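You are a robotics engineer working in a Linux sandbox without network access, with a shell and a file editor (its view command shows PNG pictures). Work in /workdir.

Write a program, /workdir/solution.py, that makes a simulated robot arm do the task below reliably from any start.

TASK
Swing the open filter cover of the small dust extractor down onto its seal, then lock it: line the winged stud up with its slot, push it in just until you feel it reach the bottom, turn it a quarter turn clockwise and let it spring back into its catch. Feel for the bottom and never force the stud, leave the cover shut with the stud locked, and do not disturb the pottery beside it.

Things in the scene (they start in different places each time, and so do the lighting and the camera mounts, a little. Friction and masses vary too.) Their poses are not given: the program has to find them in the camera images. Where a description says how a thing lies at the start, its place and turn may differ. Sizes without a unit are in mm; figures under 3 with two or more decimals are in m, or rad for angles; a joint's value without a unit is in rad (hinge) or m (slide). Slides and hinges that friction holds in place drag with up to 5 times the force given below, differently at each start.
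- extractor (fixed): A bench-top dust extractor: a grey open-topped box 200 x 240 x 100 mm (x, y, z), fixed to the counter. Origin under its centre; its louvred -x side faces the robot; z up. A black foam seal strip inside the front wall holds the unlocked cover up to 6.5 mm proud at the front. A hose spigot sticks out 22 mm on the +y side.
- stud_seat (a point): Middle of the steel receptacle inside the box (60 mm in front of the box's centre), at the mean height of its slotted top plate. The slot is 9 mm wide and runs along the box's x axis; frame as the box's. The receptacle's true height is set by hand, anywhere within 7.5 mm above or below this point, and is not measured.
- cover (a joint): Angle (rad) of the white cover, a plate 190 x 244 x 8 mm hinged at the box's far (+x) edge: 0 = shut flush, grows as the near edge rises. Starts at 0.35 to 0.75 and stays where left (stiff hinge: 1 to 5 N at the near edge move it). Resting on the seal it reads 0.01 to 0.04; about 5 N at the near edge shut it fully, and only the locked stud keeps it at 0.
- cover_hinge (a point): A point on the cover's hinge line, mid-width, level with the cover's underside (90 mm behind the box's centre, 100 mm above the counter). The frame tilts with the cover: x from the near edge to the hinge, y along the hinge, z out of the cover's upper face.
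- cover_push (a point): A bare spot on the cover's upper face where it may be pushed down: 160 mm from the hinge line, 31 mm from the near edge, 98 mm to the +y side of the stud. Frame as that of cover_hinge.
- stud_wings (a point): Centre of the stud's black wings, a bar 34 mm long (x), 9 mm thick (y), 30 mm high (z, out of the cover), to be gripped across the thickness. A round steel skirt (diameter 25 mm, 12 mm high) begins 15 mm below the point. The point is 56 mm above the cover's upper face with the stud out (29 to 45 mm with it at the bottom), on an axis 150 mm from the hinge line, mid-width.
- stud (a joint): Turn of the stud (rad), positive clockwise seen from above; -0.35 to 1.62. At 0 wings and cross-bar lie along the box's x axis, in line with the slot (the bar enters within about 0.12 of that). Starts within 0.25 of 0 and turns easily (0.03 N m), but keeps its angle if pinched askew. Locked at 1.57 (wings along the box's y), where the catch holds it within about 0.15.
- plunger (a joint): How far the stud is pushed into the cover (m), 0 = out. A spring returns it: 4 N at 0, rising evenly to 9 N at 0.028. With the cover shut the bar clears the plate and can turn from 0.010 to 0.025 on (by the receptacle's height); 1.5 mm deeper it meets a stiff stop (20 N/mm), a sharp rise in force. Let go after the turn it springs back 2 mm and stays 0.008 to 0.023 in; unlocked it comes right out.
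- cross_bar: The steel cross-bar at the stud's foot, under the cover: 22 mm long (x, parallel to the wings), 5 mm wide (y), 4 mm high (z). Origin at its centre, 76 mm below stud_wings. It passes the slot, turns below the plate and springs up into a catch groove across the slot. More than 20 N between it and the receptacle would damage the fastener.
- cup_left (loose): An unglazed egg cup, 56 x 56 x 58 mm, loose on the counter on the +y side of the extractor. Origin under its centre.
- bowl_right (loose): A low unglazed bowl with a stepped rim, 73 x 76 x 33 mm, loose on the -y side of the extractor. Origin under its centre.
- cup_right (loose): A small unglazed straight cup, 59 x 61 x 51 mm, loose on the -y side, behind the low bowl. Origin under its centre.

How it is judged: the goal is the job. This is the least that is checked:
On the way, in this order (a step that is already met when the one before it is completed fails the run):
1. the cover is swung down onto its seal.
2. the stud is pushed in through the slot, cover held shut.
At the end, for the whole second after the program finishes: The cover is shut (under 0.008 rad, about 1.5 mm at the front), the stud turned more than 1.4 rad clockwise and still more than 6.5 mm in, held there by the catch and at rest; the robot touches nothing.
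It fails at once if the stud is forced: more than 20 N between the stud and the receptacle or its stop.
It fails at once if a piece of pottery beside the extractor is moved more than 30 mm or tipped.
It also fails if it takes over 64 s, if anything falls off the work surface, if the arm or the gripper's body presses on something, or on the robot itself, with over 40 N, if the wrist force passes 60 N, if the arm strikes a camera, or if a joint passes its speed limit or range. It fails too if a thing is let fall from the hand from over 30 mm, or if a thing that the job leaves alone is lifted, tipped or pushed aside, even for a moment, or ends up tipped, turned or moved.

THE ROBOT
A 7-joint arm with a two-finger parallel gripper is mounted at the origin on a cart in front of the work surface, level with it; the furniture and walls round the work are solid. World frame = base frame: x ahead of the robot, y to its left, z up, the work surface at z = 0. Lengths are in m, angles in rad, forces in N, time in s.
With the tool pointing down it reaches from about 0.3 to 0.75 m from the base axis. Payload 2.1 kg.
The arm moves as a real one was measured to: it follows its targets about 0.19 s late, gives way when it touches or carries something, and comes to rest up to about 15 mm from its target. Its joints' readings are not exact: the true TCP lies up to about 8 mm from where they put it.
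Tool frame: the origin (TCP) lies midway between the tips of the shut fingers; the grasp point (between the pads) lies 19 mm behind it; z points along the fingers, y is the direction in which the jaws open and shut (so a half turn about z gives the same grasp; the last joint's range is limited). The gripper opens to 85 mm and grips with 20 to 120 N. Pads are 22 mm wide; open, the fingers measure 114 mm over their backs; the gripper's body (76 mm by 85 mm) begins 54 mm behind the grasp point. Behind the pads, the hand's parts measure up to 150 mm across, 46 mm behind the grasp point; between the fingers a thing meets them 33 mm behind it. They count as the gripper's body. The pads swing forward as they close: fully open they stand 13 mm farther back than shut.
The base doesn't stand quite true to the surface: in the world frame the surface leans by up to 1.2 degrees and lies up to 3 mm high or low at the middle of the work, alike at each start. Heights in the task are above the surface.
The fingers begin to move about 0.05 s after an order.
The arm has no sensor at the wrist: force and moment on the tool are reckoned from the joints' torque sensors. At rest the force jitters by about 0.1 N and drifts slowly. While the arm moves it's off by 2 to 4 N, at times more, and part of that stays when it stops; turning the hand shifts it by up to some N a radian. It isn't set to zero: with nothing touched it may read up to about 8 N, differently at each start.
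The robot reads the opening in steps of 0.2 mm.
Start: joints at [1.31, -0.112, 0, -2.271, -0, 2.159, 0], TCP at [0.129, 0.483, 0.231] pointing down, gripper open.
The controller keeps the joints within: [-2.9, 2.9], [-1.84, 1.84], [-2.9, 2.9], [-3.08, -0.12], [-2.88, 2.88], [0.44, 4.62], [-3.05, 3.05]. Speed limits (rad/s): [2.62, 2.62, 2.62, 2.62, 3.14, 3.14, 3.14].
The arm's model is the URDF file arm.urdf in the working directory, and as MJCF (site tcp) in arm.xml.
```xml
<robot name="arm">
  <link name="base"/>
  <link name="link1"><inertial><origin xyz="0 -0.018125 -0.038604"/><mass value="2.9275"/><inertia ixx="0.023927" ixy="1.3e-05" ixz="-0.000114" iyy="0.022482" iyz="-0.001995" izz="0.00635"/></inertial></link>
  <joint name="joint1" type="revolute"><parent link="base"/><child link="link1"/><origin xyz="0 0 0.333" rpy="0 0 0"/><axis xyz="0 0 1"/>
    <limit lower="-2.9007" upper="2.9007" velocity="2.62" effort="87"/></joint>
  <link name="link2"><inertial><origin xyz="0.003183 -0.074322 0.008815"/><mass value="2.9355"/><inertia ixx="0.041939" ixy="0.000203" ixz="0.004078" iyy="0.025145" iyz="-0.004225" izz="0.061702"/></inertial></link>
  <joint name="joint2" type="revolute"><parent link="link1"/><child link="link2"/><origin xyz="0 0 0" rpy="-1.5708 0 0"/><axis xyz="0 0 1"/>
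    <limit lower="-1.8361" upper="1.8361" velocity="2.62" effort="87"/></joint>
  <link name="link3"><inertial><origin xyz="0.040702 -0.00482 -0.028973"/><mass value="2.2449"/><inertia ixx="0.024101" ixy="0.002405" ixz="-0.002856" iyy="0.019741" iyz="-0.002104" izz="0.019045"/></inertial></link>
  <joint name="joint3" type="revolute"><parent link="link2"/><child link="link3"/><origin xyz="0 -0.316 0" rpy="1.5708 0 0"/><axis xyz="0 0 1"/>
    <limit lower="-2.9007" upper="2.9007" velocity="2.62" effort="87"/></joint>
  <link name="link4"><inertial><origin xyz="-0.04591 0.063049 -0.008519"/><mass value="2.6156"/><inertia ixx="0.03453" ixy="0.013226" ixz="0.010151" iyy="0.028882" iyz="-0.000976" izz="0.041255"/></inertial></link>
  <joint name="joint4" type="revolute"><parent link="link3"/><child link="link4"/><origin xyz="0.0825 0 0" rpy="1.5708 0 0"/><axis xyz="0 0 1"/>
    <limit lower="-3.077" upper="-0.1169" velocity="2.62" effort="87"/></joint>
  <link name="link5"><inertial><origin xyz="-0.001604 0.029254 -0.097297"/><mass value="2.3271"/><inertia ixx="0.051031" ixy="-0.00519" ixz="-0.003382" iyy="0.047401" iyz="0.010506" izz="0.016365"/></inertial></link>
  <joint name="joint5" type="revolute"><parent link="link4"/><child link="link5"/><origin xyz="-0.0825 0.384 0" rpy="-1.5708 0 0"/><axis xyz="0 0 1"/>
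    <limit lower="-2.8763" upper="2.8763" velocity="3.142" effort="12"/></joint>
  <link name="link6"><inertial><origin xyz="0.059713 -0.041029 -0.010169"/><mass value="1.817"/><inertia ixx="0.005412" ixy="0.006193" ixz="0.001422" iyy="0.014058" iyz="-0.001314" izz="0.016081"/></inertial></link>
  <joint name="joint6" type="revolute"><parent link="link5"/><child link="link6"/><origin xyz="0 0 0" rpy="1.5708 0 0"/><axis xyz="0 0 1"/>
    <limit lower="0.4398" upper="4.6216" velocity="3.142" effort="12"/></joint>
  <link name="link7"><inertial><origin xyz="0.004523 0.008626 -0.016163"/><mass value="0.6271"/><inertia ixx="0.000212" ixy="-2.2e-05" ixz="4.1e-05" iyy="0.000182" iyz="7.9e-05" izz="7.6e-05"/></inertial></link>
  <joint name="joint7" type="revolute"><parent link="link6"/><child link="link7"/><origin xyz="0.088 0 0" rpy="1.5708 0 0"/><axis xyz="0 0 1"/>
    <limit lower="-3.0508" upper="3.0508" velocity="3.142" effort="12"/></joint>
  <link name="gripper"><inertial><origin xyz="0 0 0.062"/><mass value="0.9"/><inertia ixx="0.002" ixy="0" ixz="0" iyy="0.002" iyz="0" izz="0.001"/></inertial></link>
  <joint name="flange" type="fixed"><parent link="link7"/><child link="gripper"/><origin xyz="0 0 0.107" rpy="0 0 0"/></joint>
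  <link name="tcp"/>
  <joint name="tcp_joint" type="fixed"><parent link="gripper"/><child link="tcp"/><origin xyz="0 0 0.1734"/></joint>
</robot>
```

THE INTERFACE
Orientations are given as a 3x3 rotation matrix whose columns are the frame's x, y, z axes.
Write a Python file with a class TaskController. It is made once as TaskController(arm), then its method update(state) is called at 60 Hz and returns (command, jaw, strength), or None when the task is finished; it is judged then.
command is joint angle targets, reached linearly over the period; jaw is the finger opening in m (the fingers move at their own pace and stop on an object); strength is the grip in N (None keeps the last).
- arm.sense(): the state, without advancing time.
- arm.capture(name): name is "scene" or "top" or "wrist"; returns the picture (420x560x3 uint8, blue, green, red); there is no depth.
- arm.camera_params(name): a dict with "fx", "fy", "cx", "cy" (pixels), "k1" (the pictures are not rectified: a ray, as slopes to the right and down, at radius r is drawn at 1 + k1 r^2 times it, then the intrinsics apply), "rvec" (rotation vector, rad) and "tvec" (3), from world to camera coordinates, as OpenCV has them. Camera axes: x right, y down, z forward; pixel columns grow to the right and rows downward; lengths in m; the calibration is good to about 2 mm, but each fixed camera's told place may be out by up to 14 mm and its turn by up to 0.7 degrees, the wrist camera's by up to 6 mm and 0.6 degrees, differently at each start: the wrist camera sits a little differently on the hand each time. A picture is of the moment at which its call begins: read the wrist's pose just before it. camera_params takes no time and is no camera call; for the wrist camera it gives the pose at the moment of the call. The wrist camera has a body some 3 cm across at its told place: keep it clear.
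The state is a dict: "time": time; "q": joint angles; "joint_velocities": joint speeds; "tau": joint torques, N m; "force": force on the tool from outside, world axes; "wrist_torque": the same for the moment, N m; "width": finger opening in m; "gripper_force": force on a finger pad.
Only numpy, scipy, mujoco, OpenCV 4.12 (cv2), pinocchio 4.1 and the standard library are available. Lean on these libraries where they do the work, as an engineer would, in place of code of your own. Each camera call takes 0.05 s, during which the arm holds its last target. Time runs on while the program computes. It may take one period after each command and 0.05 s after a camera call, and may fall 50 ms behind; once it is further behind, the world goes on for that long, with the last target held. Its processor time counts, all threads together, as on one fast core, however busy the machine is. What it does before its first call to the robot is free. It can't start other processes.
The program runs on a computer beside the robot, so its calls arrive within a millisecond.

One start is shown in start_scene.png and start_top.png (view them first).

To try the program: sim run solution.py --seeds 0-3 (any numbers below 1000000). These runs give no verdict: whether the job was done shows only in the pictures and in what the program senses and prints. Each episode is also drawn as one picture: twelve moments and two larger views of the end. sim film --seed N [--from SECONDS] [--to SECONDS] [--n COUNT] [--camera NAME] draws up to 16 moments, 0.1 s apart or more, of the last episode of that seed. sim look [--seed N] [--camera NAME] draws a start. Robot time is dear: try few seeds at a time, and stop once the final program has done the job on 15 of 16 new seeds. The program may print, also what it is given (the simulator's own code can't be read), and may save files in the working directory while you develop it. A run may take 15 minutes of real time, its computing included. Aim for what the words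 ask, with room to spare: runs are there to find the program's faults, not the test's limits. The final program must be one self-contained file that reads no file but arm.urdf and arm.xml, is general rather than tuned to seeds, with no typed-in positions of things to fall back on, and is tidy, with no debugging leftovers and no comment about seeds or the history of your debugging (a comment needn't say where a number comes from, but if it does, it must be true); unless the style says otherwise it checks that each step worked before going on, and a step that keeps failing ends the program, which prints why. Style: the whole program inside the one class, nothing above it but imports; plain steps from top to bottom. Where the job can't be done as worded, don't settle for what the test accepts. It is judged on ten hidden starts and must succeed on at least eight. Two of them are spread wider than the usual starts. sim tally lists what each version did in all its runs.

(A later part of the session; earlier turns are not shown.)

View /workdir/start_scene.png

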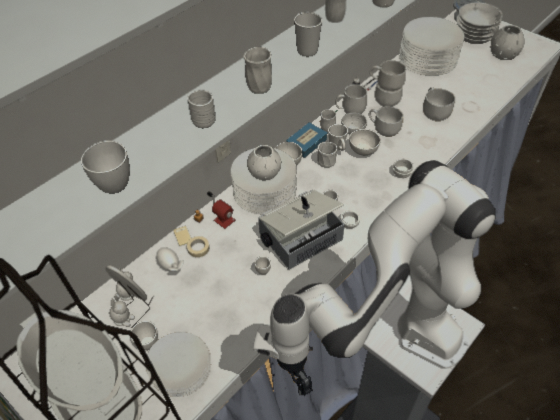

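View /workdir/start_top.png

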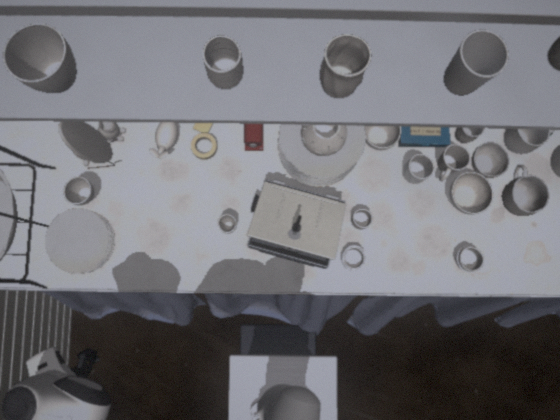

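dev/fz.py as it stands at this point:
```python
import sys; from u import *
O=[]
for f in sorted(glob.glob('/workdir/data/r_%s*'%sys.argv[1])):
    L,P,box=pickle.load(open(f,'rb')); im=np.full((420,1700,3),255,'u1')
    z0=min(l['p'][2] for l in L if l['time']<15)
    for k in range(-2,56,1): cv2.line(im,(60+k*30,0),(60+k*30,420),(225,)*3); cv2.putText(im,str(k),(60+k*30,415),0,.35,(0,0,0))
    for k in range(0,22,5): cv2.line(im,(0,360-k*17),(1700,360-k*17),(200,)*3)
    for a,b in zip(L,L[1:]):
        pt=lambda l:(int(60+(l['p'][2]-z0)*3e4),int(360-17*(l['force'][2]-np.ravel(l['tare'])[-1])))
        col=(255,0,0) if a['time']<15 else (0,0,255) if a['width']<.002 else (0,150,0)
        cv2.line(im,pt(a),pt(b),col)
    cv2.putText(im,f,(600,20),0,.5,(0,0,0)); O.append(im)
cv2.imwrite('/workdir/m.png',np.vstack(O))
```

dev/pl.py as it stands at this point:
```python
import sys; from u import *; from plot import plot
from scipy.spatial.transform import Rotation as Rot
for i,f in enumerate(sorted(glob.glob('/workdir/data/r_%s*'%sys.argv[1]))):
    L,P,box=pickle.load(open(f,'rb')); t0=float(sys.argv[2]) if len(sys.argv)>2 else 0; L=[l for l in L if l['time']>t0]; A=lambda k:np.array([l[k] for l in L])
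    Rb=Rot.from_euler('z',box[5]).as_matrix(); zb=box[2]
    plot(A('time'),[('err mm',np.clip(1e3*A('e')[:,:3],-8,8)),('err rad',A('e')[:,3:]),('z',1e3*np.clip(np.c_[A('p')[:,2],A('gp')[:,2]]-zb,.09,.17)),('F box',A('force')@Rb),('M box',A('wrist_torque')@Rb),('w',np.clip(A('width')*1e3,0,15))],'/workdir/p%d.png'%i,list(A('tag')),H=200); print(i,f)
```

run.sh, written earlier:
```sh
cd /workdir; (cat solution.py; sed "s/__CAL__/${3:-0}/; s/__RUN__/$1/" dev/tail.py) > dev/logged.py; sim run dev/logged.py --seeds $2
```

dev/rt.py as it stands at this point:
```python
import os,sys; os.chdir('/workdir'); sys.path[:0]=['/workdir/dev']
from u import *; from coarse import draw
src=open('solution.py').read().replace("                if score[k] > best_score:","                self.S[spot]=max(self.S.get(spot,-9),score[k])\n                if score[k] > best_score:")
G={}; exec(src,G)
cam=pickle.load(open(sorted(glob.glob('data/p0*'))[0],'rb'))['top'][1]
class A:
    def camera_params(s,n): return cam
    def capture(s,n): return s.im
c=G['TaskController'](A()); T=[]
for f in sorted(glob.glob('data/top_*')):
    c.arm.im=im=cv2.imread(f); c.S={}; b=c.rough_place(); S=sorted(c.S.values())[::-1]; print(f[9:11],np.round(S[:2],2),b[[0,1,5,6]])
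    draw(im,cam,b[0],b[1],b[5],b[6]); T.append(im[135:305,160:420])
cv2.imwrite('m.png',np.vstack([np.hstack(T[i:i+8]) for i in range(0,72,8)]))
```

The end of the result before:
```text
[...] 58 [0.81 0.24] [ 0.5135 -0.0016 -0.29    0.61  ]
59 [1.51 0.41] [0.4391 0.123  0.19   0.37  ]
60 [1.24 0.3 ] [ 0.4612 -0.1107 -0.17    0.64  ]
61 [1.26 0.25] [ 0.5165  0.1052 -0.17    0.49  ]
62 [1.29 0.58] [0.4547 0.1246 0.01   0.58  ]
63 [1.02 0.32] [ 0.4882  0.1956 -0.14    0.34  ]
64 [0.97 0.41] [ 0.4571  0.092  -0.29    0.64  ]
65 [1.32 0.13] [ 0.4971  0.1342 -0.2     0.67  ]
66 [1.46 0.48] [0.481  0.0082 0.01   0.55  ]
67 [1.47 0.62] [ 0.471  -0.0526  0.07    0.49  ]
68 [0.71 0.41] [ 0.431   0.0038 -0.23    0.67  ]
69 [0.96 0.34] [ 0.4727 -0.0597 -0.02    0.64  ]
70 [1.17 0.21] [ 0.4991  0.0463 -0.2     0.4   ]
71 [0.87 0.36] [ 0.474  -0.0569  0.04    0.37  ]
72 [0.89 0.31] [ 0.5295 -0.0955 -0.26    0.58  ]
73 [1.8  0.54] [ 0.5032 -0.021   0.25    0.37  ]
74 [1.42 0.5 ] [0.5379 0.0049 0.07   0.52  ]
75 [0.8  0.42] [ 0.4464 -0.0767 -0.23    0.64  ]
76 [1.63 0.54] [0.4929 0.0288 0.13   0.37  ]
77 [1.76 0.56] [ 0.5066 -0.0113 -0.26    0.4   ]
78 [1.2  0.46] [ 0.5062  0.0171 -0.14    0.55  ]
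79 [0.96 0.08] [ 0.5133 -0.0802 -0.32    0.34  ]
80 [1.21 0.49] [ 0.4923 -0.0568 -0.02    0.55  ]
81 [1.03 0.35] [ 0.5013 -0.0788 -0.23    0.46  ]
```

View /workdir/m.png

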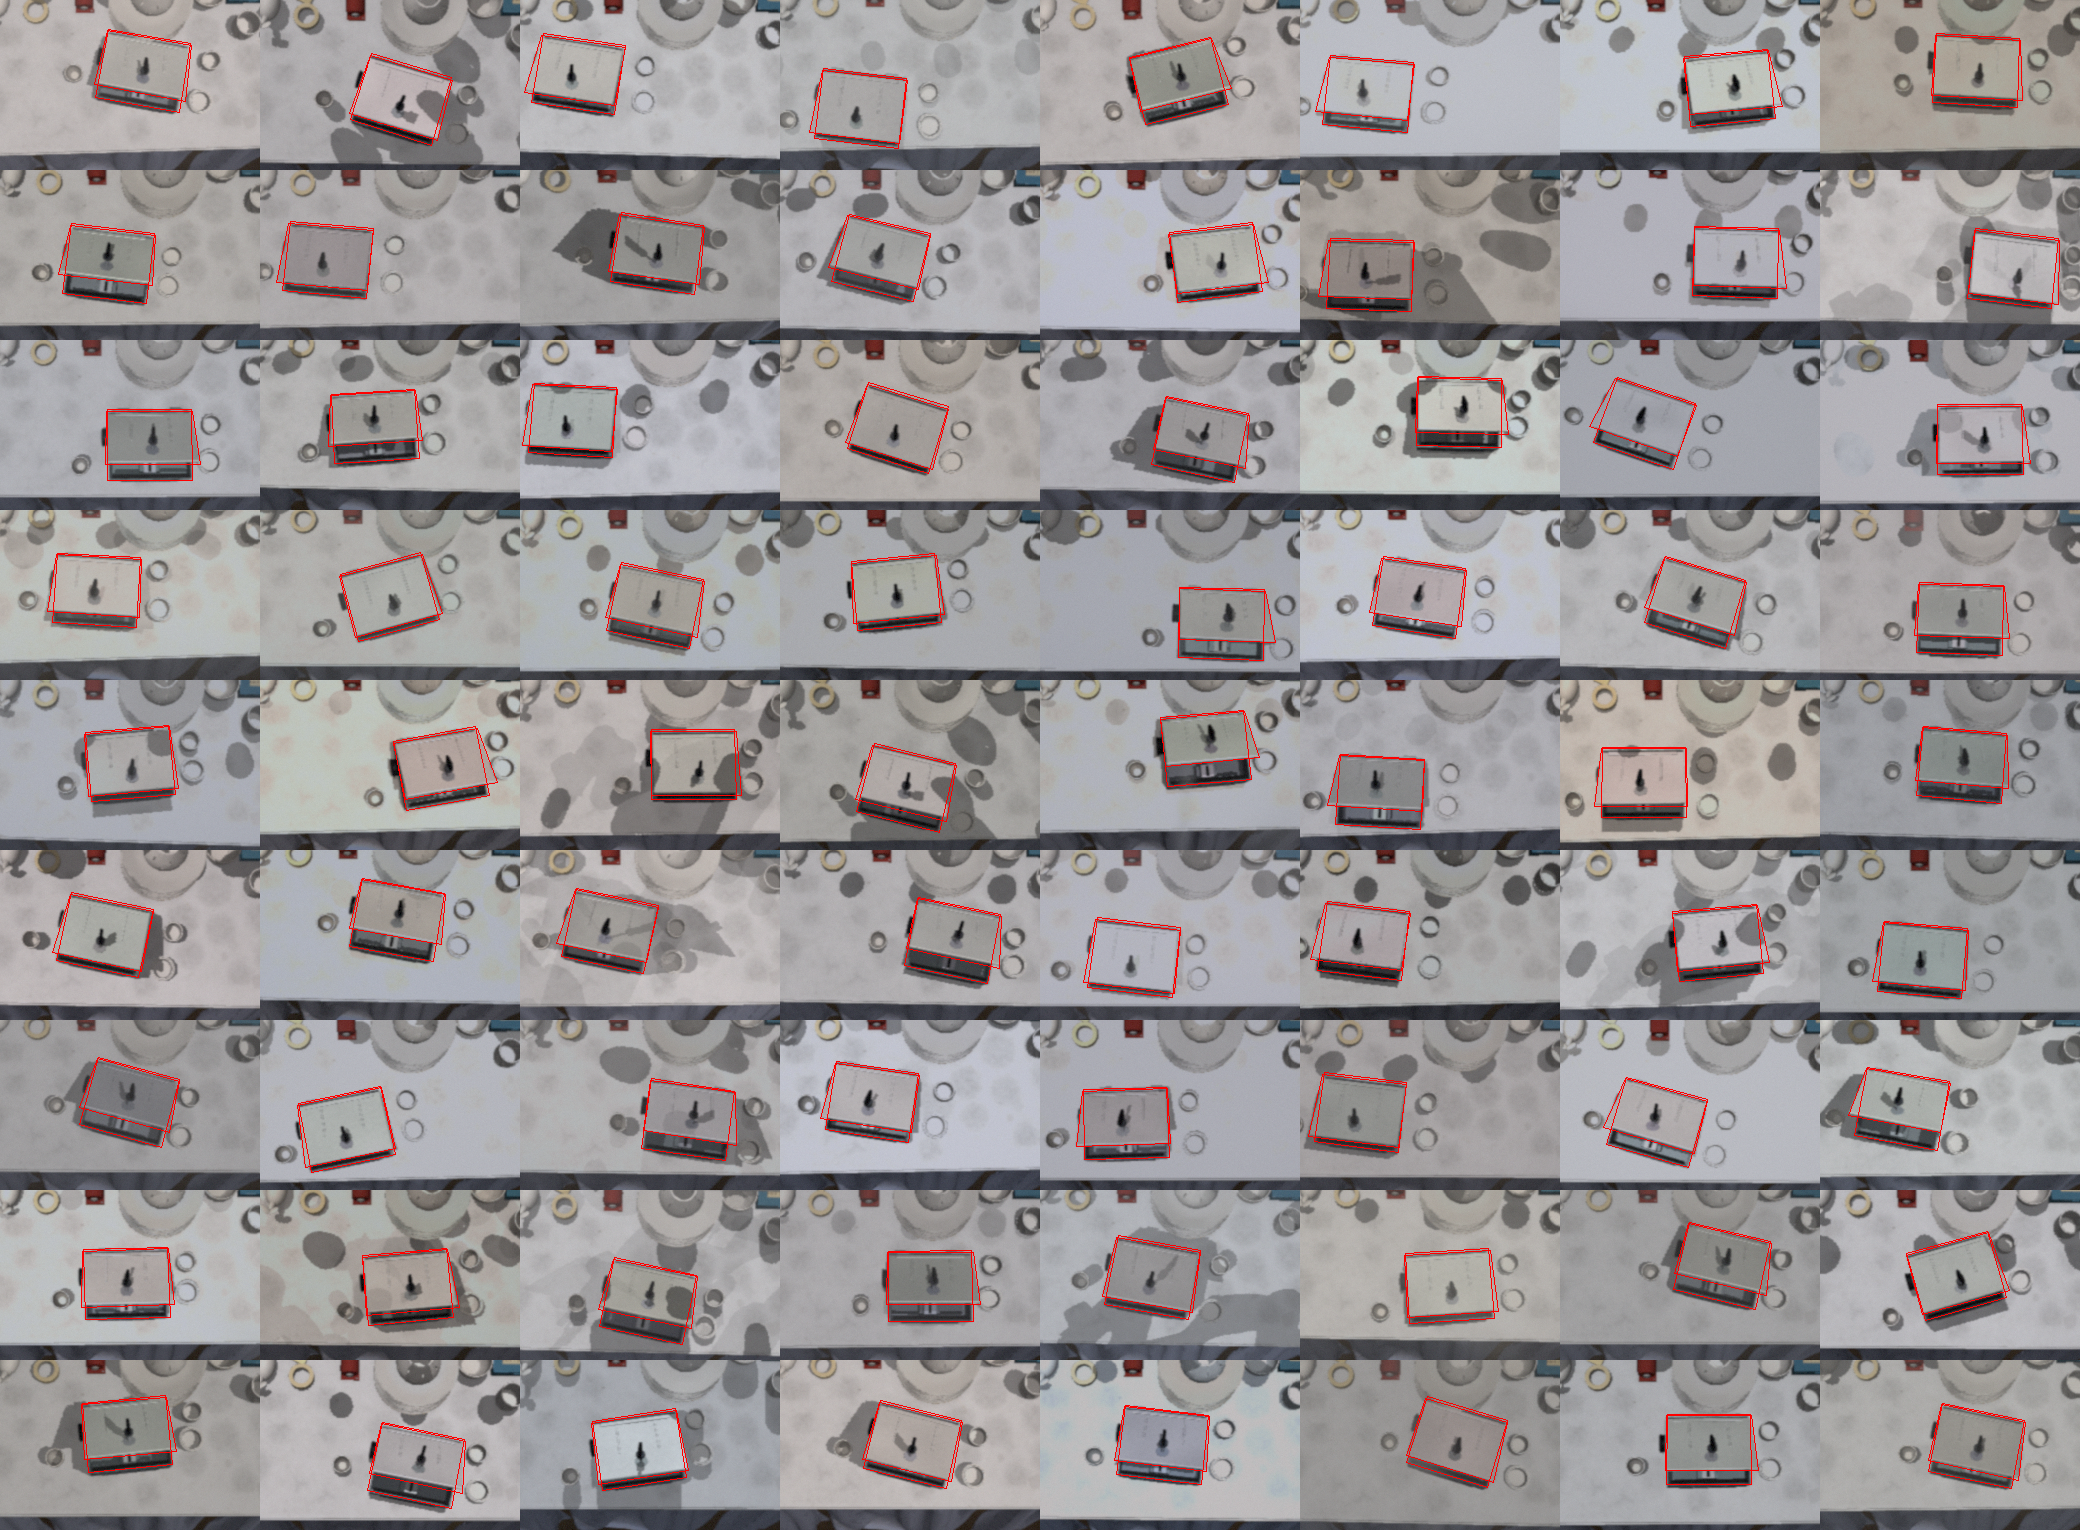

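```bash
cd /workdir; sed -i 's/S=sorted(c.S.values())\[::-1\]; print(f\[9:11\],np.round(S\[:2\],2),b\[\[0,1,5,6\]\])/S=sorted(((v,k) for k,v in c.S.items()),reverse=True); print(round(S[0][0]-S[1][0],2),f[9:11],round(S[0][0],2),np.round(S[1][1]),np.round(S[0][1]))/' dev/rt.py; python3 dev/rt.py | sort -n | head -12; for s in 38 44 45 46; do bash dev/run.sh d $s; done;  python3 dev/fz.py d; python3 dev/pl.py d 4
```

View /workdir/m.png

```text
0.13 45 0.88 [243. 222.] [286. 240.]
0.31 68 0.71 [245. 229.] [290. 237.]
0.34 31 1.03 [374. 201.] [323. 203.]
0.37 13 0.68 [ 36. 249.] [235. 250.]
0.37 15 0.88 [256. 262.] [222. 225.]
0.37 75 0.8 [370. 235.] [321. 233.]
0.39 38 0.93 [266. 267.] [348. 239.]
0.4 21 0.87 [219. 201.] [258. 218.]
0.51 71 0.87 [263. 227.] [312. 236.]
0.54 30 1.02 [277. 218.] [325. 228.]
0.56 10 0.95 [259. 191.] [304. 203.]
0.56 41 0.97 [254. 234.] [302. 235.]
seed 38: ran (41.88 s, 1.37 s of it while the program computed)
  peaks (forces smoothed over 0.04 s; joint_speed as a share of its limit): {'wrist_N': 20.8, 'joint_speed': 0.42}
  printed:
     fit -0.0050 0.0018 0.0033 seen [0.86]
     fit 0.4654 -0.1599 -0.0019 -0.0081 -0.0061 -0.0423 0.7261 -0.2251 0.0000 seen [0.95 1.  ]
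     press 0.1085 vs model 3.6 mm
     fit 0.4662 -0.1557 -0.0035 -0.0093 -0.0185 -0.0361 0.0225 -0.2268 -0.0000 seen [1. 1.]
     bottom 14.6 mm hold 11.1 spring 6.6
     rose 4.0 kept 10.6 True peak over spring 6.8
     fit 0.4677 -0.1545 0.0027 -0.0093 -0.0185 -0.0361 0.0225 1.5843 0.0165 seen [1.]
     press 0.1087 vs model 0.2 mm
    Done: the cover is shut and the stud is locked.
    data/r_d_-0.140_0.476.pkl
seed 38 drawn, picture: /workdir/pics/film_11_38.png
1 run
seed 44: ran (9.12 s, 1.32 s of it while the program computed)
  peaks (forces smoothed over 0.04 s; joint_speed as a share of its limit): {'wrist_N': 1.03, 'joint_speed': 0.31}
  printed:
     fit 0.5340 -0.1384 -0.0010 0.0031 -0.0126 0.0079 0.2289 -0.2301 0.0000 seen [0.96 0.41]
     fit 0.5347 -0.1408 -0.0014 -0.0143 -0.0119 0.0080 0.2673 0.1822 -0.0000 seen [0.95 0.43]
    Stopped: the wrist camera does not see the extractor.
    data/r_d_-0.124_0.544.pkl
seed 44 drawn, picture: /workdir/pics/film_12_44.png
1 run
seed 45: ran (41.65 s, 1.23 s of it while the program computed)
  peaks (forces smoothed over 0.04 s; joint_speed as a share of its limit): {'wrist_N': 19.24, 'joint_speed': 0.42}
  printed:
     fit 0.4876 -0.0113 -0.0002 -0.0008 -0.0097 -0.2383 0.6314 -0.0065 0.0000 seen [0.98 0.96]
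     press 0.1110 vs model 3.9 mm
     fit 0.4861 -0.0074 -0.0026 -0.0012 -0.0229 -0.2292 0.0235 -0.0447 0.0000 seen [0.86 1.  ]
     bottom 21.6 mm hold 12.5 spring 7.9
     rose 3.9 kept 17.7 True peak over spring 7.3
     fit -0.0055 0.0004 0.0000 seen [0.89]
     fit 0.4881 -0.0081 0.0047 -0.0012 -0.0229 -0.2292 0.0235 1.6118 0.0262 seen [1.]
     press 0.1113 vs model 0.4 mm
    Done: the cover is shut and the stud is locked.
    data/r_d_-0.016_0.495.pkl
seed 45 drawn, picture: /workdir/pics/film_13_45.png
1 run
seed 46: ran (42.59 s, 1.21 s of it while the program computed)
  peaks (forces smoothed over 0.04 s; joint_speed as a share of its limit): {'wrist_N': 20.4, 'joint_speed': 0.43}
  printed:
     fit 0.5625 -0.1140 -0.0029 -0.0100 -0.0066 0.0852 0.7379 -0.2124 -0.0000 seen [0.91 1.  ]
     press 0.1101 vs model 6.4 mm
     fit 0.5637 -0.1102 -0.0010 -0.0127 -0.0162 0.0925 0.0229 -0.2166 -0.0000 seen [1.   0.98]
     bottom 17.8 mm hold 11.7 spring 7.2
     rose 4.0 kept 13.7 True peak over spring 7.1
     fit 0.5658 -0.1084 0.0045 -0.0127 -0.0162 0.0925 0.0229 1.5967 0.0206 seen [0.95]
     press 0.1103 vs model 0.2 mm
    Done: the cover is shut and the stud is locked.
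    data/r_d_-0.108_0.569.pkl
seed 46 drawn, picture: /workdir/pics/film_14_46.png
1 run
0 /workdir/data/r_d_-0.016_0.495.pkl
1 /workdir/data/r_d_-0.108_0.569.pkl
2 /workdir/data/r_d_-0.124_0.544.pkl
3 /workdir/data/r_d_-0.140_0.476.pkl
```

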